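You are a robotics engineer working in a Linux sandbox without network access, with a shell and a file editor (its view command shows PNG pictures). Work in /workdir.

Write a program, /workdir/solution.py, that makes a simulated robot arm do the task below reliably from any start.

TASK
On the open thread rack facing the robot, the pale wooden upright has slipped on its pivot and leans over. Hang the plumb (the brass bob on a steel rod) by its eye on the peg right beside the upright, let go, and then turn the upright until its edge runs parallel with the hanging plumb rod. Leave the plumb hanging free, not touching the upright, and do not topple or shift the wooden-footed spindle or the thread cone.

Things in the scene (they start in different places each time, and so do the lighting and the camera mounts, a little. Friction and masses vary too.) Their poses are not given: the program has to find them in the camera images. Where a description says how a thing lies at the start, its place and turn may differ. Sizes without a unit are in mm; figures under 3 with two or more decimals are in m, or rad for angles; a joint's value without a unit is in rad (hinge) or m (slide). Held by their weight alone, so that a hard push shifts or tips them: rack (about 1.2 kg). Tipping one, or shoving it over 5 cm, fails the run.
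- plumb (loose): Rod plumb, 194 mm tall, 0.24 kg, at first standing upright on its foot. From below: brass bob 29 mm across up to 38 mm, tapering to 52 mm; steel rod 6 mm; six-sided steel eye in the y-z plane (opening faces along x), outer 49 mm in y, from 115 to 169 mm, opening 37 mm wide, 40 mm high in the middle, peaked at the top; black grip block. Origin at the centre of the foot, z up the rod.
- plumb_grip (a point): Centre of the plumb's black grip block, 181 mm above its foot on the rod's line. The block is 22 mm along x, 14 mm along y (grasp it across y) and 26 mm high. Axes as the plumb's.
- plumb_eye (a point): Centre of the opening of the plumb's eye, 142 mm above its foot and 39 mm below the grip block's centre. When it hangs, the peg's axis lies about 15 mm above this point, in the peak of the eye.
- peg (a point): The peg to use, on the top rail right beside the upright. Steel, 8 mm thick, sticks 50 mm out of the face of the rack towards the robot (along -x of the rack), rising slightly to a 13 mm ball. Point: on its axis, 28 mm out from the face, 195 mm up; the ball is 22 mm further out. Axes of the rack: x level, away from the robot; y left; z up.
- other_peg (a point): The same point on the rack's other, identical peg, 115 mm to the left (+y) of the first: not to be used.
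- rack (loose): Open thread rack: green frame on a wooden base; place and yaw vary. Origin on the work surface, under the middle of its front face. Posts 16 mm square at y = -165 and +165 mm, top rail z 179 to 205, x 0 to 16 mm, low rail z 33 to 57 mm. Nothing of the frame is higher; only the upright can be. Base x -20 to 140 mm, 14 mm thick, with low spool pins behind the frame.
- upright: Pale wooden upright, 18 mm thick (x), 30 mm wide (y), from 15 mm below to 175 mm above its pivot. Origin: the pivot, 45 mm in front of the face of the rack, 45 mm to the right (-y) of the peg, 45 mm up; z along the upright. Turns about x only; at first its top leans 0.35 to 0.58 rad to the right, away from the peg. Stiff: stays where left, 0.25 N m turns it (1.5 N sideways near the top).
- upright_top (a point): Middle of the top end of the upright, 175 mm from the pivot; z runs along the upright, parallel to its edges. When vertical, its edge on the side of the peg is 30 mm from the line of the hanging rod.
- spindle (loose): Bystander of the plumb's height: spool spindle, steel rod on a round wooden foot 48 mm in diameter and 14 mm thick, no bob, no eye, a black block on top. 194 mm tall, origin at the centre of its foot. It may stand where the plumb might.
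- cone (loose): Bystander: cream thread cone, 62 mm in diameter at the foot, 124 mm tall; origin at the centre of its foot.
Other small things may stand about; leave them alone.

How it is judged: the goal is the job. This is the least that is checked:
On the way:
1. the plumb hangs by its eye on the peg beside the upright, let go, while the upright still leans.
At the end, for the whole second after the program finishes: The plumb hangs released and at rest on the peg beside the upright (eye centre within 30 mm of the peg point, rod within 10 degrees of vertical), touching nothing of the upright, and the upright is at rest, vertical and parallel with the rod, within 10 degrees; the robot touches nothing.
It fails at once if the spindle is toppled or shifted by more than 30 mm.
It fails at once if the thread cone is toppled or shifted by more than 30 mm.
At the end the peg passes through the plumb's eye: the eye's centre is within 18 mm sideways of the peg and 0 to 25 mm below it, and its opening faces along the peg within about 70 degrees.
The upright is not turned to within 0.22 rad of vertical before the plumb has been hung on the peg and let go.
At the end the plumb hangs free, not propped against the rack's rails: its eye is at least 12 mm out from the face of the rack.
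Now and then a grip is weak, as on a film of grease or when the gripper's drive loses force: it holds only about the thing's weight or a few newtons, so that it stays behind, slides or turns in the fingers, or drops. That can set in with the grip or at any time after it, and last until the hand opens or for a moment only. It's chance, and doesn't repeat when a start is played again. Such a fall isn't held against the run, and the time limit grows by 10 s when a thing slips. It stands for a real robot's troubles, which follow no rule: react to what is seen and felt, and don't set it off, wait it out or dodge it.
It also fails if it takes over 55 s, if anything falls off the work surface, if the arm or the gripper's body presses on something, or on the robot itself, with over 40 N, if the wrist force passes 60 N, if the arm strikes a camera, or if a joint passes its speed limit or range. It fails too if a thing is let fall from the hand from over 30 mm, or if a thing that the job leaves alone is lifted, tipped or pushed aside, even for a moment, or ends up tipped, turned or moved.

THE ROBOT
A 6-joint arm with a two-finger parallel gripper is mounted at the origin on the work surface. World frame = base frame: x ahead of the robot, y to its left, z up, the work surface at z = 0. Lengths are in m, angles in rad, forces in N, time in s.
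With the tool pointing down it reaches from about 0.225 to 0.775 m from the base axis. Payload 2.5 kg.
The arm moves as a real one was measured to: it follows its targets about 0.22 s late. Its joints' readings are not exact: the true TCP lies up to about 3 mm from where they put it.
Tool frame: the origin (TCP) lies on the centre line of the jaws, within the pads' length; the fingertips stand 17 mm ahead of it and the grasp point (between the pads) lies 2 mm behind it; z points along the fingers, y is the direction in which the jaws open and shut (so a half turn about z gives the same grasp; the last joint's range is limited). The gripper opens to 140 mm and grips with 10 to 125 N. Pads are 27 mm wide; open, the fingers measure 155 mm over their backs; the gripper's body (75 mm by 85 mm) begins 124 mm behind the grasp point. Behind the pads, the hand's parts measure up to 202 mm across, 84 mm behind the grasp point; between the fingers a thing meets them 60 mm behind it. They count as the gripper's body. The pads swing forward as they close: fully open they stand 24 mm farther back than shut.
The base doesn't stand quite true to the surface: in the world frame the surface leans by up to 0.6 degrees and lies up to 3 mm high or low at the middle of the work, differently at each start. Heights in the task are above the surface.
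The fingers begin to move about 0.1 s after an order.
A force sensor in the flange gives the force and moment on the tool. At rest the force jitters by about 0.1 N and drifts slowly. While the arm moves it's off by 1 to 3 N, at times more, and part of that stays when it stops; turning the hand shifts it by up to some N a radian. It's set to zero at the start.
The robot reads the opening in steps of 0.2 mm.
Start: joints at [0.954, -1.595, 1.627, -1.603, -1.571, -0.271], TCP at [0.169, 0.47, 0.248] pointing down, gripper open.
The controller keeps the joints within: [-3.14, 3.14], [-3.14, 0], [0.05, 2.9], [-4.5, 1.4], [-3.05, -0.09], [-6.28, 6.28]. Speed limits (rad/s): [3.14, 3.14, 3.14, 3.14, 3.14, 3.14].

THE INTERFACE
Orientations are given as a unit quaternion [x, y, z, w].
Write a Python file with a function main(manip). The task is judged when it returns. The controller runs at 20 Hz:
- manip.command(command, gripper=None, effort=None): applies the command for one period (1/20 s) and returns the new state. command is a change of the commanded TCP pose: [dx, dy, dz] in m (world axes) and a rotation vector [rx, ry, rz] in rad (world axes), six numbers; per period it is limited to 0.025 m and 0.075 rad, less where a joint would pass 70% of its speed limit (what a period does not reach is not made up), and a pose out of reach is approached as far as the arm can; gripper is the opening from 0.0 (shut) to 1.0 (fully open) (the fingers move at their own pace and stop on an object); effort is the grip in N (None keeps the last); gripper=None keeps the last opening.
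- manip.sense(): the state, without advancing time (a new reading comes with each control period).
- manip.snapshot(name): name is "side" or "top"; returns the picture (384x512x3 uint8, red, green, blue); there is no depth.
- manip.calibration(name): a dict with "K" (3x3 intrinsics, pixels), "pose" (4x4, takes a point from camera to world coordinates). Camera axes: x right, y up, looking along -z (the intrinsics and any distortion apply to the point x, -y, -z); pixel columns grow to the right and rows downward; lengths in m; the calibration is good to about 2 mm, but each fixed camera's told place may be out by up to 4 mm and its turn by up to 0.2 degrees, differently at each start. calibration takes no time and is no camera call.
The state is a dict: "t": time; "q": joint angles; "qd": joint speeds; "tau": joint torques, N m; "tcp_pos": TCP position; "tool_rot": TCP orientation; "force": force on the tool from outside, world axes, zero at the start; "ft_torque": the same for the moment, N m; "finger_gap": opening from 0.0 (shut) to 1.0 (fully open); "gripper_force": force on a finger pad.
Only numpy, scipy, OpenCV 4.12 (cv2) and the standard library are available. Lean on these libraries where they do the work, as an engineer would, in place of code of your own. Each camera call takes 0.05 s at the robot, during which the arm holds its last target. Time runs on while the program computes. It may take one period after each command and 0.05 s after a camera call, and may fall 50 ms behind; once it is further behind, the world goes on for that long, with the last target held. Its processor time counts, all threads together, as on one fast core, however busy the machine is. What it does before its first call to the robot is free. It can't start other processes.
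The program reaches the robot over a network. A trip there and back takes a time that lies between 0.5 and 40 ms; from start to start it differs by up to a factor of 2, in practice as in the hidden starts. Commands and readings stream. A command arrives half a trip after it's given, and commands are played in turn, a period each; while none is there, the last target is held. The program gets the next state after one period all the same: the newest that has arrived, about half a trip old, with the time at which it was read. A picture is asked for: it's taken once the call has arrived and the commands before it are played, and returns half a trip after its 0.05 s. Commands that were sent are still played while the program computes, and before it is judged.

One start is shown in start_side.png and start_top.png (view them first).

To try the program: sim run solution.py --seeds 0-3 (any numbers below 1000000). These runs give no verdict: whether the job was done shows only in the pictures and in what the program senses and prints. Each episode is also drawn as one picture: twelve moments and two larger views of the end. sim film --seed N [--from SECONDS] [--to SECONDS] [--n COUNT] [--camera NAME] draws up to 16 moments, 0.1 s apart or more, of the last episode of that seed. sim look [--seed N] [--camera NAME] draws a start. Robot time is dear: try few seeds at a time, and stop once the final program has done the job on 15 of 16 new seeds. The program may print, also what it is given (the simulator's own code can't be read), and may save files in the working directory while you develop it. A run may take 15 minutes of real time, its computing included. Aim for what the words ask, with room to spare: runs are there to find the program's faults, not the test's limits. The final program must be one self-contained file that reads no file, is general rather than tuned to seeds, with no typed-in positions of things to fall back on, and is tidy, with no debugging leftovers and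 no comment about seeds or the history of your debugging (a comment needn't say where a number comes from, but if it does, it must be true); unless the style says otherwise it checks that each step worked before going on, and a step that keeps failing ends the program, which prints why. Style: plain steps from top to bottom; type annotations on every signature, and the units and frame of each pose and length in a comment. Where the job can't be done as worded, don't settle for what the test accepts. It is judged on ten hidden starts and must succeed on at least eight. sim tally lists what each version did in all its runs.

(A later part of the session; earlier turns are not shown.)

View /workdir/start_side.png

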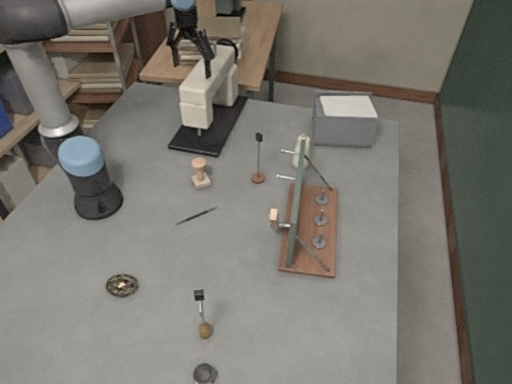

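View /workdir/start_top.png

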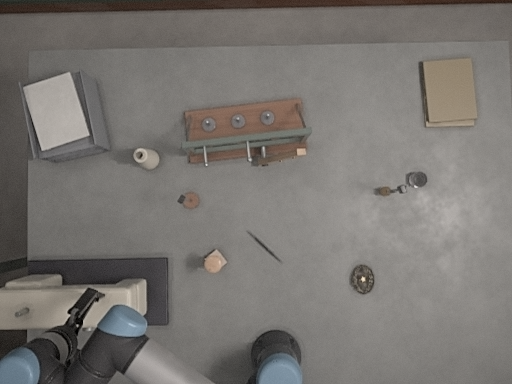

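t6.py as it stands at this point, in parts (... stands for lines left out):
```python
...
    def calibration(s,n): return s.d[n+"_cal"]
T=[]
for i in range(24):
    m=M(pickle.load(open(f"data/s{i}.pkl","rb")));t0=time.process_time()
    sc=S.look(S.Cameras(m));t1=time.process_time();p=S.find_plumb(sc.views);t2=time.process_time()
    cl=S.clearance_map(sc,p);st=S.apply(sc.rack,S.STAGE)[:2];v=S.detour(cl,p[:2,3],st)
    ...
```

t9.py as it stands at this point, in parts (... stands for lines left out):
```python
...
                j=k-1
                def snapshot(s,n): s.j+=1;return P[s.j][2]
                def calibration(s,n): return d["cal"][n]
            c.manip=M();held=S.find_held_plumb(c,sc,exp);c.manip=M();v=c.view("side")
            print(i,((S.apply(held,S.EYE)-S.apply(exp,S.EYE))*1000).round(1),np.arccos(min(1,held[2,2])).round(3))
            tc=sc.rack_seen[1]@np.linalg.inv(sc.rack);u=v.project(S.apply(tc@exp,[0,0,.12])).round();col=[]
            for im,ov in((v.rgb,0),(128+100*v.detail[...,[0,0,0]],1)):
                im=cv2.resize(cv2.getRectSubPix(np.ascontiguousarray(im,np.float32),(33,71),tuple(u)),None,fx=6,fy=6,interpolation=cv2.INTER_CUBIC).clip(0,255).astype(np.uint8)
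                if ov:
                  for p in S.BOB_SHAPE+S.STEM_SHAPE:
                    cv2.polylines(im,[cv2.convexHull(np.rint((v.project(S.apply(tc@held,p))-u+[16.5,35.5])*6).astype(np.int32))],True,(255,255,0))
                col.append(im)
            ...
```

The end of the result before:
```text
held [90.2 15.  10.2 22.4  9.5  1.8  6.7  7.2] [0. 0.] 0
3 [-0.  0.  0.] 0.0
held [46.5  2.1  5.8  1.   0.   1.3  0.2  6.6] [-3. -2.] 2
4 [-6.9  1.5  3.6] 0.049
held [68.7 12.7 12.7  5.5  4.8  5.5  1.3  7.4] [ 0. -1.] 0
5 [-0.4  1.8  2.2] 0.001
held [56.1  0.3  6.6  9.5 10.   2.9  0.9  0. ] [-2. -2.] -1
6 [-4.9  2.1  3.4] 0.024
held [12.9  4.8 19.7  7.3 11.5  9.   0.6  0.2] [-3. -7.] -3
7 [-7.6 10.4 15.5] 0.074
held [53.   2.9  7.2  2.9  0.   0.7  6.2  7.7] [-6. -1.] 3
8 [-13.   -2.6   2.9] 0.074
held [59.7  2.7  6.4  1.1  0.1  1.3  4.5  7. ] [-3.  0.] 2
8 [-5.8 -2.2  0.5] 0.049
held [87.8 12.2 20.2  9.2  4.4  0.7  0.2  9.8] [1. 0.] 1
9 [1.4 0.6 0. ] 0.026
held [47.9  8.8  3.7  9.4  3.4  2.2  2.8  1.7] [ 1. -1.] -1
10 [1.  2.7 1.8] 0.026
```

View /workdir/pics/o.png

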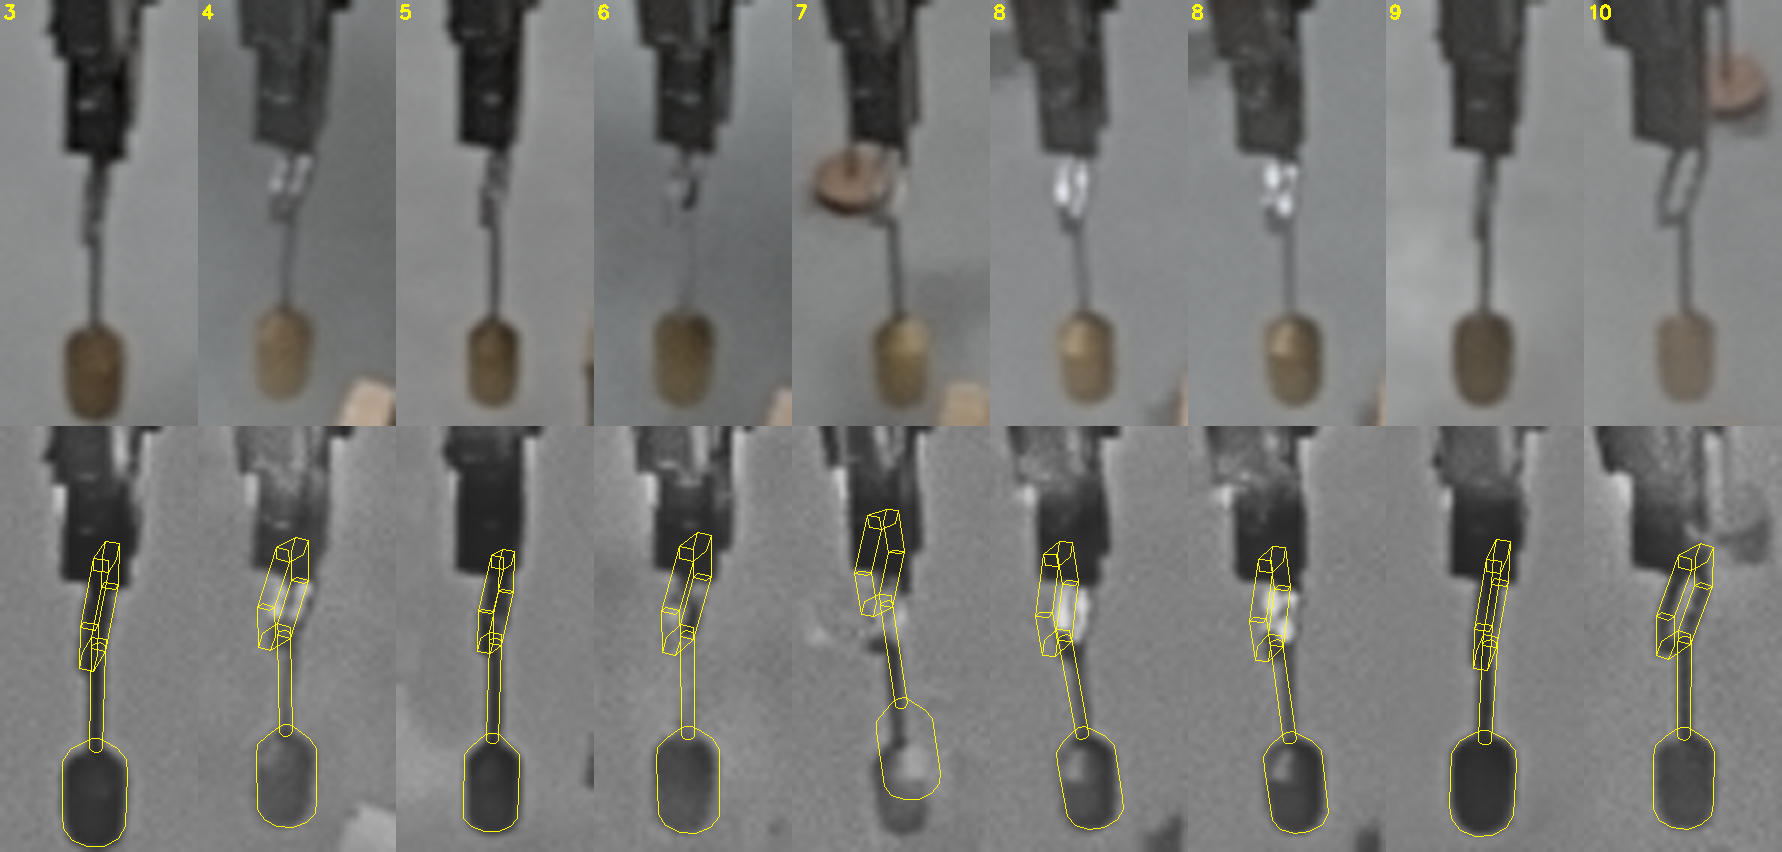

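```bash
cd /workdir; cat > solution.py <<'E'
"""Hang the plumb on the peg beside the upright, then turn the upright vertical.

Lengths are in m, angles in rad, forces in N and times in s. A pose is a 4x4 matrix that takes
points from a thing's own frame to the world (robot base) frame, unless another frame is named.
"""
from __future__ import annotations

from dataclasses import dataclass
from typing import Any, Callable, Sequence

import cv2
import numpy as np
from scipy.ndimage import gaussian_filter1d
from scipy.optimize import minimize
from scipy.spatial.transform import Rotation, Slerp

cv2.setNumThreads(1)

Array = np.ndarray
Vector = Sequence[float] | Array


class Setback(Exception):
    """A step did not work, but the job can be taken up again after a fresh look."""


class Failure(Exception):
    """The job cannot go on."""


# ---------------------------------------------------------------- geometry

def pose(xyz: Vector = (0, 0, 0), rotvec: Vector = (0, 0, 0)) -> Array:
    """The pose with its origin at xyz (m), turned by rotvec (rad), both in the parent frame."""
    matrix = np.eye(4)
    matrix[:3, :3] = cv2.Rodrigues(np.array(rotvec, float))[0]
    matrix[:3, 3] = xyz
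    return matrix


def flat(x: float, y: float, yaw: float) -> Array:
    """A level pose at x, y (m) on the plane z = 0 of the parent frame."""
    return pose((x, y, 0), (0, 0, yaw))


def raised(frame: Array, height: float) -> Array:
    """The pose moved up by height (m, world z)."""
    return pose((0, 0, height)) @ frame


def placed(frame: Array, xyz: Vector) -> Array:
    """The pose's orientation with its origin at xyz (m, world)."""
    return pose(np.asarray(xyz) - frame[:3, 3]) @ frame


def apply(frame: Array, points: Vector) -> Array:
    """Points (m) given in the frame, expressed in its parent frame."""
    return np.asarray(points) @ frame[:3, :3].T + frame[:3, 3]


def line(start: Vector, end: Vector, step: float) -> Array:
    """Edge samples (m) about step apart: pairs of a point and a second one further along."""
    points = np.linspace(start, end, int(np.linalg.norm(np.subtract(end, start)) / step) + 2)
    return np.stack([points[1:-1], points[2:]], 1)


def ring(centre: Vector, radius: float, count: int) -> Array:
    """Edge samples (m), as from line(), on a level circle."""
    angle = np.linspace(0, 2 * np.pi, count, endpoint=False)[:, None] + [0, 0.01]
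    return centre + radius * np.stack([np.cos(angle), np.sin(angle), 0 * angle], -1)


def box(low: Vector, high: Vector, count: int = 2) -> Array:
    """Points (m) that fill a box, count along each side; by default its corners."""
    return np.stack(np.meshgrid(*np.linspace(low, high, count).T), -1).reshape(-1, 3)


def lathed(*profile: tuple[float, float]) -> Array:
    """Points on a solid that is round about z, from its (radius, z) profile (m)."""
    return np.concatenate([ring((0, 0, z), radius, 12)[:, 0] for radius, z in profile])


# ---------------------------------------------------------------- the things

# Rack frame, m. The base's width, the spool discs and the peg's y were measured in pictures.
PEG = np.array([-0.028, 0.0, 0.195])
PIVOT = np.array([-0.045, -0.045, 0.045])
RACK_OUTLINE = box((-0.06, -0.18, 0), (0.14, 0.18, 0))  # from above, with pegs and upright
RACK_EDGES = np.concatenate(
    [line((0.14, -0.18, 0.014), (0.14, 0.18, 0.014), 0.01),
     line((-0.02, 0, 0.014), (-0.02, 0.18, 0.014), 0.01)]
    + [line((-0.02, y, 0.014), (0.14, y, 0.014), 0.005) for y in (-0.18, 0.18)]
    + [line((x, -0.173, 0.205), (x, 0.173, 0.205), 0.005) for x in (0, 0.016)]
    + [line((0, y, 0.205), (0.016, y, 0.205), 0.001) for y in (-0.173, 0.173)]
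    + [ring((0.09, y, 0.02), 0.02, 28) for y in (-0.07, 0.02, 0.11)])

# Upright frame, m.
UPRIGHT_CORNER = np.array([0, -0.015, 0.175])  # middle of the top edge that faces away from the peg
UPRIGHT_SECTION = [(-0.009, -0.015), (0.009, -0.015), (0.009, 0.015), (-0.009, 0.015)]
UPRIGHT_EDGES = np.concatenate(
    [line((*UPRIGHT_SECTION[i - 1], 0.175), (*UPRIGHT_SECTION[i], 0.175), 0.002) for i in range(4)]
    + [line((*corner, 0), (*corner, 0.175), 0.012) for corner in UPRIGHT_SECTION])

# Plumb frame (spindle frame for the spindle), m. A shape is a list of convex one-coloured parts.
BOB = np.array([0, 0, 0.022])
EYE = np.array([0, 0, 0.142])
GRIP = np.array([0, 0, 0.181])
BOB_RADIUS = 0.0145
HANG_DROP = 0.015  # from the peg's axis down to the centre of the hanging eye
HEXAGON = [(0, 1, 0), (1, 0, 1), (1, 0, -1), (0, -1, 0), (-1, 0, -1), (-1, 0, 1)]
EYE_RIMS = [[(a * side, b * peak + c * shoulder) for a, b, c in HEXAGON]  # y, z from EYE
            for side, peak, shoulder in ((0.0245, 0.027, 0.0123), (0.0185, 0.020, 0.009))]
BOB_SHAPE = [lathed((BOB_RADIUS, 0), (BOB_RADIUS, 0.038)), lathed((BOB_RADIUS, 0.038), (0.005, 0.052))]
ROD_SHAPE = [lathed((0.003, 0.052), (0.003, 0.116))]
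EYE_SHAPE = [EYE + [(x, *rim[j]) for x in (-0.003, 0.003) for rim in EYE_RIMS for j in (i - 1, i)]
             for i in range(6)]
BLOCK_SHAPE = [box((-0.011, -0.007, z), (0.011, 0.007, 0.194)) for z in (0.168, 0.194)]  # sides, top
PLUMB_SHAPE = BOB_SHAPE + ROD_SHAPE + EYE_SHAPE + BLOCK_SHAPE
SPINDLE_SHAPE = [lathed((0.024, 0), (0.024, 0.014)), lathed((0.003, 0.014), (0.003, 0.168))] + BLOCK_SHAPE


def upright_pose(lean: float) -> Array:
    """The upright's pose in the rack frame; lean is positive away from the peg."""
    return pose(PIVOT, (lean, 0, 0))


def fallen_pose(spot: Vector, heading: float, tilt: float) -> Array:
    """The pose of a plumb with its bob at spot (m, world x and y), tipped by tilt towards heading."""
    height = BOB[2] * np.cos(tilt) + BOB_RADIUS * np.sin(tilt)
    return pose((*spot, height), (0, 0, heading)) @ pose(rotvec=(0, tilt, 0)) @ pose(-BOB)


# ---------------------------------------------------------------- pictures

CELL = 0.003  # m, of the map of the work surface
MAP_CORNER = np.array([0.1, -0.6])  # m, world x and y of the map's first cell
MAP_XY = MAP_CORNER + CELL * np.moveaxis(np.indices((280, 400)), 0, -1)  # m, world


def sample(image: Array, pixels: Array) -> Array:
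    """The image's values at an array of (column, row) positions."""
    grid = np.asarray(pixels, np.float32).reshape(-1, pixels.shape[-2], 2)
    values = cv2.remap(image, grid, None, cv2.INTER_LINEAR, borderMode=cv2.BORDER_REPLICATE)
    return values.reshape(pixels.shape[:-1] + image.shape[2:])


def opponent(rgb: Array) -> Array:
    """Brightness, redness and yellowness."""
    red, green, blue = cv2.split(rgb)
    return cv2.merge([(red + green + blue) / 3, 2 * (red - green), 2 * (green - blue)])


def brassiness(rgb: Array) -> Array:
    """How much like brass each pixel is."""
    bright, red, yellow = cv2.split(opponent(rgb))
    return np.maximum(yellow - 0.3 * red, 0) / (bright + 80)


def wiped(rgb: Array) -> Array:
    """The image without the things that are narrower than a dozen pixels."""
    return cv2.medianBlur(rgb.clip(0, 255).astype(np.uint8), 25)


def details(rgb: Array) -> Array:
    """How the small things differ in colour from their surroundings, squashed to at most 1."""
    contrast = opponent(rgb - wiped(rgb))
    return contrast / np.sqrt(50 ** 2 + (contrast ** 2).sum(-1, keepdims=True))


def peak_offset(values: Array, best: int) -> float:
    """Where, in steps from the best of the values, a parabola through its neighbours peaks."""
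    if not 0 < best < len(values) - 1:
        return 0.0
    before, peak, after = values[best - 1:best + 2]
    return 0.5 * (after - before) / (2 * peak - before - after + 1e-9)


class View:
    """A picture, balanced so that the work surface is mid grey, with its camera's geometry.

    Given a backdrop, an earlier picture without the plumb, only what is new counts as detail.
    """

    def __init__(self, rgb: Array, calibration: dict[str, Array], backdrop: Array | None) -> None:
        camera = np.asarray(calibration["pose"])
        self.origin = camera[:3, 3]  # m, world
        self.matrix = calibration["K"] @ np.diag([1, -1, -1]) @ np.linalg.inv(camera)[:3]
        self.rgb = (rgb * 128 / np.median(rgb[130:330:2, 130:390:2], axis=(0, 1))).astype(np.float32)
        self.colour = opponent(self.rgb)
        self.brass = brassiness(self.rgb) - (0 if backdrop is None else brassiness(backdrop))
        self.detail = details(self.rgb if backdrop is None else self.rgb - backdrop + 128)

    def project(self, points: Array) -> Array:
        """The pixels of points (m, world)."""
        scaled = points @ self.matrix[:, :3].T + self.matrix[:, 3]
        return scaled[..., :2] / scaled[..., 2:]

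    def shifted(self, point: Array, shift: Array) -> Array:
        """The point (m, world) moved across the line of sight by shift (pixels)."""
        ray = np.linalg.solve(self.matrix[:, :3], [*(self.project(point) + shift), 1])
        return self.origin + ray * np.linalg.norm(point - self.origin) / np.linalg.norm(ray)

    def on_map(self, image: Array, height: float) -> Array:
        """The image laid on the map, as it falls on the level plane at height (m, world z)."""
        return sample(image, self.project(np.insert(MAP_XY, 2, height, axis=-1)))

    def without(self, points: Array) -> Array:
        """The picture with the thing that spans the points (m, world) painted out."""
        mask = np.zeros(self.rgb.shape[:2], np.uint8)
        cv2.fillConvexPoly(mask, cv2.convexHull(self.project(points).round().astype(np.int32)), 1)
        mask = cv2.dilate(mask, np.ones((9, 9), np.uint8))
        return np.where(mask[..., None], wiped(self.rgb), self.rgb)

    def edge_strength(self, edges: Array) -> float:
        """How strongly the colour changes across the edge samples (m, world)."""
        here, ahead = np.moveaxis(self.project(edges), 1, 0)
        across = (ahead - here)[:, ::-1] * [1, -1]
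        across *= 0.8 / (np.linalg.norm(across, axis=1, keepdims=True) + 1e-9)
        change = sample(self.colour, here + across) - sample(self.colour, here - across)
        return float(np.sqrt(np.linalg.norm(change, axis=1) + 4).mean())

    def draw(self, parts: list[Array]) -> tuple[Array, Array]:
        """The pixels that convex parts (m, world) show in, and each part's share of each pixel."""
        fine = 6
        outlines = [self.project(part) for part in parts]
        corner = np.floor(np.concatenate(outlines).min(0)) - 1
        width, height = (np.concatenate(outlines).max(0) + 3 - corner).astype(int)
        labels = np.zeros((height * fine, width * fine), np.uint8)
        for k in np.argsort([-np.linalg.norm(part.mean(0) - self.origin) for part in parts]):
            outline = np.rint(((outlines[k] - corner + 0.5) * fine - 0.5) * 8).astype(np.int32)
            cv2.fillConvexPoly(labels, cv2.convexHull(outline), int(k) + 1, shift=3)
        columns, rows = cv2.findNonZero(labels)[:, 0].T
        used, index = np.unique(rows // fine * width + columns // fine, return_inverse=True)
        shares = np.zeros((len(parts), len(used)), np.float32)
        np.add.at(shares, (labels[rows, columns] - 1, index), np.float32(1 / fine ** 2))
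        return corner + np.stack([used % width, used // width], -1), shares

    def match(self, shape: list[Array], frame: Array, reach: int = 4) -> tuple[Array, Array]:
        """Draw the shape at a pose and slide it over the picture by up to reach pixels.

        Returns how much detail each part explains at the best shift, and that shift (pixels).
        The parts' colours are fitted, since steel may look dark or bright.
        """
        pixels, shares = self.draw([apply(frame, part) for part in shape])
        steps = np.arange(-reach, reach + 1)
        shifts = np.stack(np.meshgrid(steps, steps), -1).reshape(-1, 2)
        sums = shares @ sample(self.detail, pixels[:, None] + shifts).reshape(len(pixels), -1)
        colours = np.linalg.solve(shares @ shares.T + 0.5 * np.eye(len(shape)), sums)
        by_part = (colours * sums).reshape(len(shape), len(steps), len(steps), 3).sum(-1)
        total = by_part.sum(0)
        row, column = np.unravel_index(total.argmax(), total.shape)
        shift = (steps[column] + peak_offset(total[row], column), steps[row] + peak_offset(total[:, column], row))
        return by_part[:, row, column], np.array(shift)


class Cameras:
    """The two fixed cameras."""
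    NAMES = ("top", "side")

    def __init__(self, manip: Any) -> None:
        self.manip = manip
        self.backdrops: dict[str, Array] = {}

    def view(self, name: str) -> View:
        """The mean of two fresh pictures."""
        rgb = np.mean([self.manip.snapshot(name) for _ in range(2)], 0)
        return View(rgb, self.manip.calibration(name), self.backdrops.get(name))

    def remember(self, views: list[View], plumb: Array) -> None:
        """Keep the views, with the plumb at that pose painted out, as backdrops for later ones."""
        points = apply(plumb, np.concatenate(PLUMB_SHAPE))
        self.backdrops = {name: view.without(points) for name, view in zip(self.NAMES, views)}


def triangulate(views: list[View], points: list[Array], height: float) -> Array:
    """Fuse each camera's sighting of a point with its expected height (all m, world)."""
    ray_error, height_error = 0.003, 0.002  # m
    weight = np.diag([0, 0, height_error ** -2])
    pull = weight @ [0, 0, height]
    for view, point in zip(views, points):
        ray = (point - view.origin) / np.linalg.norm(point - view.origin)
        across = (np.eye(3) - np.outer(ray, ray)) / ray_error ** 2
        weight, pull = weight + across, pull + across @ point
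    return np.linalg.solve(weight, pull)


def climb(score: Callable[[Array], float], start: Array, steps: Vector) -> Array:
    """The local maximum of score near start; steps gives each parameter's scale."""
    simplex = np.vstack([np.zeros(len(start)), np.eye(len(start))])
    options = {"initial_simplex": simplex, "xatol": 0.03, "fatol": np.inf}
    best = minimize(lambda u: -score(start + u * steps), simplex[0], method="Nelder-Mead", options=options)
    return start + best.x * steps


# ---------------------------------------------------------------- finding the rack

@dataclass
class Scene:
    """What one look with both cameras shows."""
    views: list[View]  # top, side
    rack_seen: list[Array]  # the rack's pose by each camera alone, calibration error included
    rack: Array  # the rack's pose by both
    lean: float  # rad, of the upright in the rack frame


def search_rack(top: View) -> Array:
    """The rack's rough x, y (m, world) and yaw, from its red-brown base."""
    bright, red, _ = cv2.split(top.on_map(top.colour, 0.014)[::2, ::2])
    wood = np.clip(red / (bright + 20) / 0.3, 0, 1) - 0.3
    offsets = 2 * CELL * (np.moveaxis(np.indices((81, 81)), 0, -1) - 40)  # m, world axes
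    found = []
    for yaw in np.arange(-0.6, 0.61, 0.03):
        x, y = np.moveaxis(offsets @ flat(0, 0, yaw)[:2, :2], -1, 0)  # m, rack frame
        base = ((x > -0.02) & (x < 0.14) & (abs(y) < 0.18)).astype(np.float32)
        fill = cv2.filter2D(wood, -1, base / base.sum(), borderType=cv2.BORDER_CONSTANT)
        found.append((fill.max(), *MAP_XY[::2, ::2].reshape(-1, 2)[fill.argmax()], yaw))
    fill, *place = max(found)
    if fill < 0:
        raise Failure("the rack is not in the top picture")
    return np.array(place)


def fit_rack(view: View, guess: Array, yaws: Vector) -> Array:
    """The rack's x, y (m, world) and yaw as this camera sees it; yaws are offsets to try."""
    def score(place: Array) -> float:
        return view.edge_strength(apply(flat(*place), RACK_EDGES))

    steps = np.arange(-0.015, 0.016, 0.003)  # m
    start = max((guess + (dx, dy, yaw) for dx in steps for dy in steps for yaw in yaws), key=score)
    return climb(score, start, (0.002, 0.002, 0.01))


def look(cameras: Cameras) -> Scene:
    """Take pictures, and find the rack and the upright's lean in them."""
    top, side = views = [cameras.view(name) for name in cameras.NAMES]
    by_top = fit_rack(top, search_rack(top), (-0.02, 0, 0.02))
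    by_side = fit_rack(side, by_top, (0,))
    seen = [flat(*by_top), flat(*by_side)]
    peg = triangulate(views, [apply(rack, PEG) for rack in seen], PEG[2])  # m, world
    rack = pose(peg, (0, 0, (by_top[2] + by_side[2]) / 2)) @ pose(-PEG)

    def score(lean: float) -> float:
        return sum(view.edge_strength(apply(frame @ upright_pose(lean), UPRIGHT_EDGES))
                   for view, frame in zip(views, seen))

    return Scene(views, seen, rack, float(max(np.arange(-0.2, 0.8, 0.005), key=score)))


# ---------------------------------------------------------------- finding the plumb

def brass_spots(views: list[View], count: int) -> list[tuple[Array, float]]:
    """The x, y (m, world) and strength of the most bob-like brass spots, best first."""
    brass = sum(view.on_map(view.brass, 0.02) for view in views)
    blobs = cv2.GaussianBlur(brass, (0, 0), 0.008 / CELL) - cv2.GaussianBlur(brass, (0, 0), 0.021 / CELL)
    spots = []
    for _ in range(count):
        spot = MAP_XY.reshape(-1, 2)[blobs.argmax()]
        spots.append((spot, float(blobs.max())))
        blobs[np.linalg.norm(MAP_XY - spot, axis=-1) < 0.045] = -np.inf
    return spots


def explained(views: list[View], shape: list[Array], frame: Array) -> float:
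    """How much of the views' detail the shape explains at about that pose."""
    return float(sum(view.match(shape, frame)[0].sum() for view in views))


def best_standing(views: list[View], spot: Array) -> Array:
    """The pose that fits best for a plumb standing at about spot (m, world x and y)."""
    poses = [flat(*spot, yaw) for yaw in np.arange(0, np.pi, np.pi / 24)]
    return max(poses, key=lambda frame: explained(views, PLUMB_SHAPE, frame))


def best_fallen(views: list[View], spot: Array) -> Array:
    """The pose that fits best for a plumb lying or leaning with its bob at spot (m, world x and y)."""
    def score(angles: Array) -> float:
        return explained(views, PLUMB_SHAPE, fallen_pose(spot, *angles))

    # A quick pass over all directions leaves a few that are worth drawing.
    directions = np.array([(heading, tilt) for heading in np.arange(0, 2 * np.pi, 0.05)
                           for tilt in np.arange(1.6, 0.3, -0.1)])
    centres = [part.mean(0) for part in ROD_SHAPE + EYE_SHAPE + 2 * BLOCK_SHAPE]  # m, plumb frame
    points = np.array([apply(fallen_pose(spot, *angles), centres) for angles in directions])  # m, world
    rough = sum(sample(cv2.GaussianBlur(np.linalg.norm(view.detail, axis=-1), (0, 0), 1.5),
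                       view.project(points)).mean(1) for view in views)
    start = max(directions[np.argsort(-rough)[:20]], key=score)
    return fallen_pose(spot, *climb(score, start, (0.04, 0.08)))


def pinned_down(views: list[View], plumb: Array) -> tuple[Array, float]:
    """The plumb's pose moved to where the views show it, and how clearly bob and block both show."""
    fits = [view.match(PLUMB_SHAPE, plumb) for view in views]
    eye = apply(plumb, EYE)  # m, world
    seen = triangulate(views, [view.shifted(eye, shift) for view, (_, shift) in zip(views, fits)], eye[2])
    ends = np.maximum([(parts[:2].sum(), parts[-2:].sum()) for parts, _ in fits], 0)
    return pose(seen - eye) @ plumb, float(ends.prod() ** (1 / ends.size))


def find_plumb(views: list[View]) -> Array:
    """The pose of the standing plumb, told from the spindle and other look-alikes."""
    found = []
    for spot, brass in brass_spots(views, 4):
        plumb = best_standing(views, spot)
        if explained(views, PLUMB_SHAPE, plumb) > explained(views, SPINDLE_SHAPE, plumb):
            plumb, clarity = pinned_down(views, plumb)
            found.append((brass * clarity, plumb))
    if not found:
        raise Failure("the plumb is not in the pictures")
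    return max(found, key=lambda candidate: candidate[0])[1]


def find_plumb_again(views: list[View]) -> Array:
    """The pose of the plumb, standing or fallen, in views that have a backdrop."""
    spot, _ = brass_spots(views, 1)[0]
    poses = best_standing(views, spot), best_fallen(views, spot)
    plumb, clarity = pinned_down(views, max(poses, key=lambda frame: explained(views, PLUMB_SHAPE, frame)))
    print("again", spot, [explained(views, PLUMB_SHAPE, f) for f in poses], clarity, plumb[:3, 2:].T.round(3))  # DEV
    if clarity < 5:
        raise Failure("the plumb is lost from sight")
    return plumb


def held_offset(side: View, scene: Scene, expected: Array) -> Array:
    """How far (m, world axes) the held plumb is from its expected pose, relative to the rack.

    Both are seen by the side camera, so its calibration error drops out.
    """
    as_seen = scene.rack_seen[1] @ np.linalg.inv(scene.rack) @ expected
    parts, shift = side.match(BOB_SHAPE + ROD_SHAPE, as_seen, 7)
    print("held", parts.round(1), shift.round(2))  # DEV
    if parts.sum() < 10:
        return np.full(3, np.inf)
    bob = apply(as_seen, BOB)  # m, world
    return side.shifted(bob, shift) - bob


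def plumb_hangs(scene: Scene) -> bool:
    """Whether the side camera shows the grip block above the peg, where only hanging puts it."""
    hanging = raised(scene.rack_seen[1] @ pose(PEG - EYE), -HANG_DROP)
    parts, shift = scene.views[1].match(BLOCK_SHAPE, hanging)
    print("hangs", parts.sum().round(1), shift.round(2))  # DEV
    return parts.sum() > 15


# ---------------------------------------------------------------- finding room

NEAREST = 0.28  # m, from the base axis, that the plumb is taken to
BERTH = 0.06  # m, kept between the carried plumb's rod and tall things


class Room:
    """Maps of how far each place on the work surface is from the things on it."""

    def __init__(self, top: View, backdrop: Array, rack: Array) -> None:
        bright, red, yellow = cv2.split(cv2.blur(top.on_map(opponent(backdrop), 0.02), (3, 3)))
        wooden = red / (bright + 20) > 0.2
        cream = ((red + yellow) / (bright + 80) > 0.1) & (bright > 100)
        tall = (wooden | cream).astype(np.uint8)
        outline = (apply(rack, RACK_OUTLINE)[:, :2] - MAP_CORNER) / CELL
        cv2.fillConvexPoly(tall, cv2.convexHull(outline[:, ::-1].astype(np.int32)), 1)
        marked = np.linalg.norm(top.on_map(details(backdrop), 0), axis=-1) > 0.45
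        self.to_tall, self.to_any = (CELL * cv2.distanceTransform(1 - taken, cv2.DIST_L2, 5)  # m
                                     for taken in (tall, tall | marked))

    def clearance(self, points: Array) -> Array:
        """The level distance (m) from points (m, world) to the nearest tall thing."""
        return sample(self.to_tall, ((points[..., :2] - MAP_CORNER) / CELL)[..., ::-1])

    def detour(self, start: Array, end: Array) -> Array:
        """The via point of a short two-leg way that keeps clear of tall things (m, world x and y)."""
        vias = MAP_XY[::6, ::6].reshape(-1, 2)
        vias = vias[np.linalg.norm(vias, axis=1) > NEAREST]
        cost = np.zeros(len(vias))
        for tip in (start, end):
            crowding = np.maximum(BERTH - self.clearance(np.linspace(tip, vias, 40, axis=1)), 0)
            cost += np.linalg.norm(vias - tip, axis=1) * (1 + ((crowding / 0.005) ** 2).mean(1))
        return vias[cost.argmin()]

    def free_spots(self, near: Array) -> Array:
        """Bare places to stand the plumb on, nearest to near first (m, world x and y)."""
        free = (self.to_tall > BERTH) & (self.to_any > 0.035) & (np.linalg.norm(MAP_XY, axis=-1) > NEAREST)
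        spots = MAP_XY[::5, ::5][free[::5, ::5]]
        return spots[np.argsort(np.linalg.norm(spots - near, axis=1))]


# ---------------------------------------------------------------- the arm

PERIOD = 0.05  # s
FULL_GAP = 0.14  # m, between the open pads
TRAVEL_HEIGHT = 0.34  # m, world z of the TCP, above everything on the surface
DOWN = pose(rotvec=(np.pi, 0, 0))  # a TCP pose that points down, in a level frame

# Tool frame, m.
FINGERTIP = np.array([0, 0, 0.017])
WRIST = np.array([0, 0, -0.335])
PAD_HALF_WIDTH = 0.0135
HAND = np.concatenate([box((-0.015, -0.04, -0.04), (0.015, 0.04, 0.017), 4),  # fingers, part open
                       box((-0.02, -0.075, -0.125), (0.02, 0.075, -0.05), 6),  # their links
                       box((-0.045, -0.045, -0.24), (0.045, 0.045, -0.125), 5),  # body
                       box((-0.06, -0.06, -0.4), (0.06, 0.06, -0.24), 6)])  # wrist


def at_travel_height(tool: Array) -> Array:
    """The TCP pose moved up or down to the travel height."""
    return raised(tool, TRAVEL_HEIGHT - tool[2, 3])


def pointing_down(tool: Array) -> Array:
    """The TCP pose turned about its level jaw axis until it points down."""
    return pose(tool[:3, 3], (0, 0, np.arctan2(tool[0, 1], -tool[1, 1]))) @ DOWN


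def hand_fits(room: Room, tool: Array) -> bool:
    """Whether the arm can take the TCP pose with the hand clear of tall things."""
    points = apply(tool, HAND)  # m, world
    in_reach = 0.21 < np.linalg.norm(apply(tool, WRIST)[:2]) < 0.75
    return in_reach and room.clearance(points[points[:, 2] < 0.23]).min() > 0.008


class Arm:
    """Smooth, guarded TCP moves on top of the controller's pose increments."""

    def __init__(self, manip: Any) -> None:
        self.manip = manip
        self.state = manip.sense()
        self.target = self.tcp()  # the commanded TCP pose

    def tcp(self) -> Array:
        """The measured TCP pose."""
        return pose(self.state["tcp_pos"], Rotation.from_quat(self.state["tool_rot"]).as_rotvec())

    def gap(self) -> float:
        """The opening between the pads (m)."""
        return self.state["finger_gap"] * FULL_GAP

    def empty(self) -> bool:
        """Whether the fingers have closed on nothing."""
        return self.gap() < 0.006

    def nearest(self, tool: Array) -> Array:
        """Of a TCP pose and its half-turned twin, the one that turns the wrist less."""
        return max(tool, tool @ flat(0, 0, np.pi), key=lambda twin: twin[:3, 1] @ self.target[:3, 1])

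    def step(self, target: Array) -> None:
        """Command, for one period, a TCP pose that is close to the last."""
        turn = Rotation.from_matrix(target[:3, :3] @ self.target[:3, :3].T).as_rotvec()
        self.state = self.manip.command(np.r_[target[:3, 3] - self.target[:3, 3], turn])
        self.target = target

    def wait(self, seconds: float) -> None:
        """Hold the target."""
        for _ in range(round(seconds / PERIOD)):
            self.step(self.target)

    def fingers(self, gap: float, effort: float | None = None, seconds: float = 0) -> None:
        """Order an opening (m) and a grip force, and give the fingers some time."""
        self.state = self.manip.command(np.zeros(6), gripper=gap / FULL_GAP, effort=effort)
        self.wait(seconds)

    def glide(self, goals: Sequence[Array], speed: float, until: Callable[[], bool]) -> bool:
        """Command a way through TCP poses at speed (m/s), corners rounded. True if until() cut it short."""
        poses = np.array([self.target, *goals])
        turns = Rotation.from_matrix(poses[:, :3, :3])
        places = poses[:, :3, 3]  # m, world
        lengths = np.linalg.norm(np.diff(places, axis=0), axis=1)
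        angles = (turns[1:] * turns[:-1].inv()).magnitude()
        # The last joint also makes up for the base's swing, and the controller drops what is too fast.
        way = np.linspace(places[:-1], places[1:], 11)
        swings = 10 * np.abs(np.diff(np.arctan2(way[..., 1], way[..., 0]), axis=0)).max(0)
        seconds = np.max([lengths / speed, angles / 1.3, (angles + swings) / 1.8], axis=0)
        knots = np.r_[0, np.cumsum(seconds + 1e-3)]
        times = np.arange(-4 * PERIOD, knots[-1] + 5 * PERIOD, PERIOD).clip(0, knots[-1])
        track = np.stack([np.interp(times, knots, column) for column in (*places.T, knots)], 1)
        track = gaussian_filter1d(track, 2, axis=0, mode="nearest", truncate=2)
        for xyz, turn in zip(track[:, :3], Slerp(knots, turns)(track[:, 3].clip(0, knots[-1])).as_rotvec()):
            self.step(pose(xyz, turn))
            if until():
                return True
        return False

    def move(self, *goals: Array, speed: float = 0.45, until: Callable[[], bool] = lambda: False) -> bool:
        """Glide through the TCP poses and see the arm arrive at the last. True if until() cut it short."""
        for _ in range(3):
            if self.glide(goals, speed, until):
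                return True
            for _ in range(round(0.8 / PERIOD)):
                self.step(self.target)
                if until():
                    return True
                miss = np.linalg.inv(self.target) @ self.tcp()  # tool frame
                if np.linalg.norm(miss[:3, 3]) < 0.0012 and np.abs(miss[:3, :3] - np.eye(3)).max() < 0.01:
                    return False
            print("RESYNC", miss[:3, 3], self.state["t"])  # DEV
            goals, self.target = goals[-1:], self.tcp()
        raise Failure(f"the arm cannot reach {goals[0][:3, 3].round(3)}")

    def feel(self, goal: Array, speed: float, touched: Callable[[], bool]) -> bool:
        """Creep to a TCP pose at speed (m/s); on a touch, stay where the arm is and return True."""
        if not self.move(goal, speed=speed, until=touched):
            return False
        self.step(self.tcp())
        self.wait(0.3)
        return True

    def lower(self, depth: float, speed: float = 0.012) -> bool:
        """Go down by up to depth (m) at speed (m/s); True if something came to bear the hand."""
        free = self.state["force"][2]
        return self.feel(raised(self.target, -depth), speed, lambda: self.state["force"][2] - free > 2.5)


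# ---------------------------------------------------------------- handling the plumb

OPEN_GAP = 0.05  # m
BLOCK_WIDTH = 0.014  # m
TOP_GRASP = pose((0, 0, 0.189)) @ DOWN  # TCP pose in the plumb frame: fingertips just above the eye
STAGE = np.array([-0.12, 0, PEG[2]])  # m, rack frame: where the eye waits to be threaded
BALL_X = -0.072  # m, rack frame: from here on the eye could meet the peg's ball


def pick(arm: Arm, tool: Array, width: float, effort: float) -> None:
    """Come in along the fingers to a TCP pose, and grip what should be width (m) thick."""
    approach = tool @ pose((0, 0, -0.05))
    arm.fingers(width + OPEN_GAP - BLOCK_WIDTH)
    arm.move(at_travel_height(arm.target), at_travel_height(approach), approach)
    free = arm.state["force"][2]
    if arm.feel(tool, 0.1, lambda: arm.state["force"][2] - free > 5):
        raise Setback("the fingers met something on the way down")
    arm.fingers(0, effort, 0.5)
    gap = arm.gap()
    if arm.empty() or not -0.008 < gap - width < 0.003:
        arm.fingers(width + OPEN_GAP - BLOCK_WIDTH, seconds=0.5)
        raise Setback(f"the fingers closed to {gap * 1000:.0f} mm, not on {width * 1000:.0f} mm")


def carry(arm: Arm, *goals: Array, speed: float) -> None:
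    """Move through the TCP poses at speed (m/s), stopping if the plumb leaves the hand."""
    if arm.move(*goals, speed=speed, until=arm.empty):
        raise Setback("the plumb slipped out of the fingers")


def set_down(arm: Arm, tool: Array, doubt: float) -> None:
    """Lower the plumb until it stands, which it should within doubt (m) of the TCP pose, and let go."""
    carry(arm, raised(tool, doubt), speed=0.2)
    stands = arm.lower(2 * doubt)
    if not stands and not arm.empty():
        raise Failure("the work surface is not felt under the plumb")
    arm.fingers(OPEN_GAP, 10, 0.5)
    arm.move(arm.target @ pose((0, 0, -0.05)), speed=0.2)


def put_aside(arm: Arm, room: Room, rack: Array) -> None:
    """Stand the plumb, held from above, on the nearest free spot, to grip it afresh."""
    spot = room.free_spots(arm.target[:2, 3])[0]  # m, world
    carry(arm, placed(arm.target, (*spot, arm.target[2, 3])), speed=0.15)
    slide = 0.008  # m, allowed for the block having slid down between the pads
    set_down(arm, placed(arm.target, (*spot, rack[2, 3] + TOP_GRASP[2, 3] + slide)), 0.018)


def hang(arm: Arm, cameras: Cameras, room: Room, scene: Scene, plumb: Array) -> None:
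    """Pick up the standing plumb, thread its eye over the peg, lower it and let go."""
    pick(arm, arm.nearest(plumb @ TOP_GRASP), BLOCK_WIDTH, 50)

    stage = arm.nearest(scene.rack @ pose(STAGE - EYE) @ TOP_GRASP)
    via = room.detour(plumb[:2, 3], stage[:2, 3])  # m, world
    carry(arm, raised(arm.target, stage[2, 3] - arm.target[2, 3]), speed=0.12)
    carry(arm, placed(stage, (*via, stage[2, 3])), stage, speed=0.2)
    arm.manip.mark("stage")  # DEV

    side = cameras.view("side")
    offset = held_offset(side, scene, arm.tcp() @ np.linalg.inv(TOP_GRASP))
    print("offset", (offset * 1000).round(1))  # DEV
    if np.linalg.norm(offset) > 0.011:
        put_aside(arm, room, scene.rack)
        raise Setback("the plumb slid or turned in the fingers")

    before, over = (pose(scene.rack[:3, 0] * (x - STAGE[0]) - offset) @ stage for x in (BALL_X, PEG[0]))
    carry(arm, before, speed=0.12)
    free = arm.state["ft_torque"]
    bumped = arm.feel(over, 0.04, lambda: arm.empty() or np.linalg.norm(arm.state["ft_torque"] - free) > 0.5)
    arm.manip.mark("threaded %s" % bumped)  # DEV
    if bumped or not arm.lower(HANG_DROP + 0.012):
        carry(arm, raised(arm.target, over[2, 3] - arm.target[2, 3]), speed=0.05)
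        carry(arm, pose(-offset) @ stage, speed=0.08)
        put_aside(arm, room, scene.rack)
        raise Setback("the eye missed the peg")
    arm.manip.mark("lowered %.1f" % (1000 * (over[2, 3] - arm.target[2, 3])))  # DEV
    arm.fingers(0.04, 10, 0.4)


def fallen_grasp(room: Room, plumb: Array, point: Array, slants: Vector) -> Array | None:
    """A TCP pose that takes the fallen plumb at point (m, plumb frame), if the hand has room for one.

    The slants are tried in turn; a positive one leans the hand towards the plumb's top end.
    """
    place = apply(plumb, point)  # m, world
    heading = np.arctan2(plumb[1, 2], plumb[0, 2])
    for slant in slants:
        tool = pose(place, (0, 0, heading)) @ pose(rotvec=(0, slant, 0)) @ DOWN @ pose((0, 0, 0.005) - FINGERTIP)
        lowest = apply(tool, FINGERTIP)[2] - PAD_HALF_WIDTH * abs(np.sin(slant))  # m, world z
        tool = raised(tool, max(0.006 - lowest, 0))
        if hand_fits(room, tool):
            return tool
    return None


def block_grasp(room: Room, plumb: Array) -> Array | None:
    """A TCP pose on the fallen plumb's block, slanted if possible so that the hand ends up high."""
    return fallen_grasp(room, plumb, GRIP + (0, 0, 0.003), (0.45, 0.25, 0))


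def pull_out(arm: Arm, room: Room, plumb: Array) -> Array:
    """Draw the fallen plumb back by its bob until its block can be gripped; returns its new pose."""
    tool = fallen_grasp(room, plumb, BOB, (0, -0.3, -0.6))
    bob = apply(plumb, BOB)[:2]  # m, world
    heading = np.arctan2(plumb[1, 2], plumb[0, 2])
    for distance in np.arange(0.02, 0.24, 0.02):
        pull = -distance * np.array([np.cos(heading), np.sin(heading), 0])  # m, world axes
        if tool is None or not hand_fits(room, pose(pull) @ tool):
            break
        lying = fallen_pose(bob + pull[:2], heading, np.pi / 2)
        if block_grasp(room, lying) is not None:
            tool = arm.nearest(tool)
            pick(arm, tool, 2 * BOB_RADIUS, 50)
            carry(arm, raised(tool, 0.015), raised(pose(pull) @ tool, 0.015), speed=0.15)
            set_down(arm, pose(pull) @ tool, 0.005)
            return lying
    raise Failure("the fallen plumb lies where the hand has no room to take it")


def stand_up(arm: Arm, room: Room, rack: Array, plumb: Array) -> None:
    """Take the fallen plumb by its block, swing it upright and stand it on a free spot."""
    if block_grasp(room, plumb) is None:
        plumb = pull_out(arm, room, plumb)
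    tool = arm.nearest(block_grasp(room, plumb))
    grasp = np.linalg.inv(plumb) @ tool  # TCP pose in the plumb frame

    # The wrist bends best with the hand out to the robot's right, pointing left and a little inwards.
    ends = (raised(flat(*spot, np.arctan2(spot[1], spot[0]) + turn), rack[2, 3]) @ grasp
            for spot in room.free_spots(apply(rack, 2 * STAGE)[:2])[:300] for turn in (1.75, 1.5, 2.0))
    end = next((end for end in ends if hand_fits(room, end)), None)
    if end is None:
        raise Failure("there is no room to stand the plumb up")

    pick(arm, tool, BLOCK_WIDTH, 90)
    above = at_travel_height(end)
    carry(arm, pointing_down(at_travel_height(tool)), pointing_down(above), above, speed=0.35)
    arm.manip.mark("upright in hand")  # DEV
    set_down(arm, end, 0.012)
    arm.manip.mark("stood %.1f" % (1000 * ((arm.target @ pose((0, 0, 0.05)))[2, 3] - end[2, 3])))  # DEV


# ---------------------------------------------------------------- the job

ASIDE = (0.2, 0.24)  # m, world x and y of the TCP, where the arm hides none of the work
HURRY = 46.0  # s, after which the time left is too short for another push
AIM = 0.015  # rad, a hair short of vertical, since the upright cannot be pushed back
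GOOD_LEAN = 0.025  # rad
FAIR_LEAN = 0.09  # rad


def look_from(arm: Arm, cameras: Cameras, spot: Vector) -> Scene:
    """Lift the hand clear, take it to above spot (m, world x and y) and look."""
    above = at_travel_height(arm.target)
    arm.move(above, pointing_down(above), placed(pointing_down(above), (*spot, TRAVEL_HEIGHT)))
    return look(cameras)


def look_at_rack(arm: Arm, cameras: Cameras, rack: Array) -> Scene:
    """Draw the hand back from the rack and look."""
    return look_from(arm, cameras, (NEAREST, rack[1, 3]))


def get_plumb_hung(arm: Arm, cameras: Cameras, room: Room, scene: Scene, plumb: Array) -> Scene:
    """Hang the plumb, starting over from wherever it is after a setback; returns the look that shows it hanging."""
    for _ in range(6):
        try:
            if plumb[2, 2] > 0.99:
                hang(arm, cameras, room, scene, plumb)
                scene = look_at_rack(arm, cameras, scene.rack)
                if plumb_hangs(scene):
                    return scene
                raise Setback("the plumb is not seen on the peg")
            stand_up(arm, room, scene.rack, plumb)
        except Setback as setback:
            print(f"{arm.state['t']:.1f} s: {setback}")
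        scene = look_from(arm, cameras, ASIDE)
        if plumb_hangs(scene):
            return scene
        plumb = find_plumb_again(scene.views)
    raise Failure("the plumb does not hang after six tries")


def push_upright(arm: Arm, rack: Array, start: float, end: float) -> None:
    """Push the upright's top corner with the side of the fingers, from lean start to lean end."""
    def tool(lean: float, short: float = 0) -> Array:
        """The TCP pose that is short (m) of touching the corner at that lean."""
        # The fingers rise faster than the corner, so that friction helps the turn and spares the rack.
        overlap = 0.013 + 0.025 * (lean - end)  # m, of the fingertips below the corner
        tips = apply(upright_pose(lean), UPRIGHT_CORNER) - (0, PAD_HALF_WIDTH + short, overlap)  # m, rack frame
        return arm.nearest(rack @ pose(tips, (0, 0, np.pi / 2)) @ DOWN @ pose(-FINGERTIP))

    entry = tool(start, 0.012)
    arm.fingers(0.005)
    arm.move(at_travel_height(entry), raised(entry, 0.045))
    free = arm.state["force"][2]
    if arm.feel(entry, 0.1, lambda: arm.state["force"][2] - free > 5):
        raise Failure("the fingers met something beside the upright")
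    arm.manip.mark("push")  # DEV
    arm.move(*[tool(lean) for lean in np.linspace(start, end, 7)], speed=0.06)
    arm.manip.mark("pushed")  # DEV
    arm.move(tool(end, 0.008), speed=0.08)


def straighten_upright(arm: Arm, cameras: Cameras, scene: Scene) -> Scene:
    """Push the upright, look, and push on by what is left; returns the last look."""
    rack, start, end = scene.rack, scene.lean, AIM
    for _ in range(3):
        push_upright(arm, rack, start, end)
        scene = look_at_rack(arm, cameras, rack)
        print("lean %.3f %.3f %.3f" % (start, end, scene.lean), ((scene.rack - rack)[:3, 3] * 1000).round(1))  # DEV
        if scene.lean < (FAIR_LEAN if arm.state["t"] > HURRY else GOOD_LEAN):
            break
        start, end = (end, end - scene.lean) if scene.lean < FAIR_LEAN else (scene.lean, AIM)
    if abs(scene.lean) > FAIR_LEAN:
        raise Failure(f"the upright still leans by {np.degrees(scene.lean):.0f} degrees")
    return scene


def main(manip: Any) -> None:
    """Do the job, or print why it had to stop."""
    arm, cameras = Arm(manip), Cameras(manip)
    try:
        scene = look(cameras)
        plumb = find_plumb(scene.views)
        cameras.remember(scene.views, plumb)
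        room = Room(scene.views[0], cameras.backdrops["top"], scene.rack)

        # The pads swing down as they close, so the hand rises before the fingers move.
        arm.move(at_travel_height(arm.target))
        scene = get_plumb_hung(arm, cameras, room, scene, plumb)
        manip.mark("hung")  # DEV
        scene = straighten_upright(arm, cameras, scene)
        if not plumb_hangs(scene):
            raise Failure("the plumb is no longer seen on the peg")
        print(f"Done: the plumb hangs, and the upright leans by {np.degrees(scene.lean):.1f} degrees")
    except Failure as failure:
        print(f"Stopped: {failure}")
E
cat > t6.py <<'E'
import solution as S,pickle,numpy as np,time,cv2
np.set_printoptions(suppress=True,linewidth=200)
class M:
    def __init__(s,d): s.d=d;s.k=0
    def snapshot(s,n): s.k+=1;return s.d[n][s.k%2]
    def calibration(s,n): return s.d[n+"_cal"]
T=[]
for i in range(24):
    m=M(pickle.load(open(f"data/s{i}.pkl","rb")));c=S.Cameras(m)
    sc=S.look(c);p=S.find_plumb(sc.views);c.remember(sc.views,p);room=S.Room(sc.views[0],c.backdrops["top"],sc.rack)
    st=S.apply(sc.rack,S.STAGE)[:2];v=room.detour(p[:2,3],st)
    path=np.vstack([np.linspace(p[:2,3],v,30),np.linspace(v,st,30)])
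    im=cv2.cvtColor(np.clip(room.to_tall*3000,0,200).astype(np.uint8),cv2.COLOR_GRAY2BGR);im[(room.to_any==0)&(room.to_tall>0)]=(255,0,0);im[room.to_tall==0]=(0,100,0)
    px=lambda x:((x[...,:2]-S.MAP_CORNER)/S.CELL)[...,::-1].astype(np.int32)
    cv2.polylines(im,[px(path)],False,(0,0,255),2)
    ok=0
    for h in np.arange(0,6.28,.52):
        f=S.fallen_pose(st,h,np.pi/2);g=S.block_grasp(room,f);ok+=g is not None
    f=S.fallen_pose(st,np.pi,np.pi/2);res=[]
    for sl in(.45,0):
        class R0: clearance=lambda s,p:np.ones(1)
        f=S.fallen_pose((.5,0),0,np.pi/2);g=np.linalg.inv(f)@S.fallen_grasp(R0(),f,S.GRIP,(sl,))
        ends=(S.flat(*s,np.arctan2(s[1],s[0])+t)@g for s in room.free_spots(S.apply(sc.rack,2*S.STAGE)[:2])[:300] for t in(1.75,1.5,2.))
        e=next((e for e in ends if S.hand_fits(room,e)),None);res.append(None if e is None else e[:2,3].round(2))
        if e is not None: cv2.polylines(im,[px(S.apply(e,[[0,0,0],S.WRIST]))],False,(0,255,255) if sl else (255,0,255),2)
    print(i,sc.rack[:3,3].round(3),round(sc.lean,3),p[:3,3].round(3),np.degrees(np.arctan2(p[1,0],p[0,0])).round(),"clear",room.clearance(path).min().round(3),ok,res)
    T.append(im[::-1,::-1])
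cv2.imwrite("pics/o2.png",np.vstack([np.hstack(T[r*4:r*4+4]) for r in range(6)]))
E
OPENBLAS_NUM_THREADS=1 python3 t6.py
python3 - <<'E'
s=open("t9.py").read()
s=s.replace('c.manip=M();held=S.find_held_plumb(c,sc,exp);c.manip=M();v=c.view("side")','c.manip=M();v=c.view("side");held=S.pose(S.held_offset(v,sc,exp))@exp').replace("S.STEM_SHAPE","S.ROD_SHAPE")
open("t9.py","w").write(s)
E
OPENBLAS_NUM_THREADS=1 python3 t9.py 0 1 2 3 4 5 6 7 8 9 10 | paste - -
```

View /workdir/pics/o2.png

View /workdir/pics/o.png

```text
held [54.4 30.4 15.3] [-0.02 -0.81]	0 [-0.5  1.6  1.7] 0.001
held [47.1 29.1  9.3] [-0.26 -1.05]	1 [-1.2  2.   2.2] 0.001
held [21.1 21.  11.8] [0.16 0.14]	2 [ 0.5 -0.2 -0.4] 0.001
held [54.1 43.4 19.7] [-0.08  0.86]	3 [ 0.2 -1.8 -1.4] 0.0
held [34.7 22.1  3.6] [-0.72 -0.93]	4 [-2.6  1.5  1.7] 0.001
held [43.3 30.3 15.3] [ 0.28 -0.32]	5 [0.7 0.8 0.7] 0.001
held [37.  31.5  0.6] [-1.12 -0.93]	6 [-3.5  1.1  1.6] 0.001
held [33.4 18.3 10.6] [-0.06  0.44]	7 [-0.  -1.  -0.9] 0.001
held [39.7 24.8  7.3] [-2.11  0.19]	8 [-5.8 -2.1 -0.1] 0.001
held [37.9 27.9  6.8] [-0.32  0.68]	8 [-0.5 -1.7 -1.3] 0.001
held [44.  43.2 18.6] [-0.4  -0.34]	9 [-1.2  0.4  0.5] 0.001
held [30.2 23.7 10.6] [ 0.11 -1.1 ]	10 [-0.4  2.4  2. ] 0.001
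Traceback (most recent call last):
  File "/workdir/t6.py", line 22, in <module>
    f=S.fallen_pose((.5,0),0,np.pi/2);g=np.linalg.inv(f)@S.fallen_grasp(R0(),f,S.GRIP,(sl,))
                                        ~~~~~~~~~~~~~~~~^~~~~~~~~~~~~~~~~~~~~~~~~~~~~~~~~~~~
ValueError: matmul: Input operand 1 does not have enough dimensions (has 0, gufunc core with signature (n?,k),(k,m?)->(n?,m?) requires 1)
```

```text
The path /workdir/pics/o2.png does not exist. Please provide a valid path.
```

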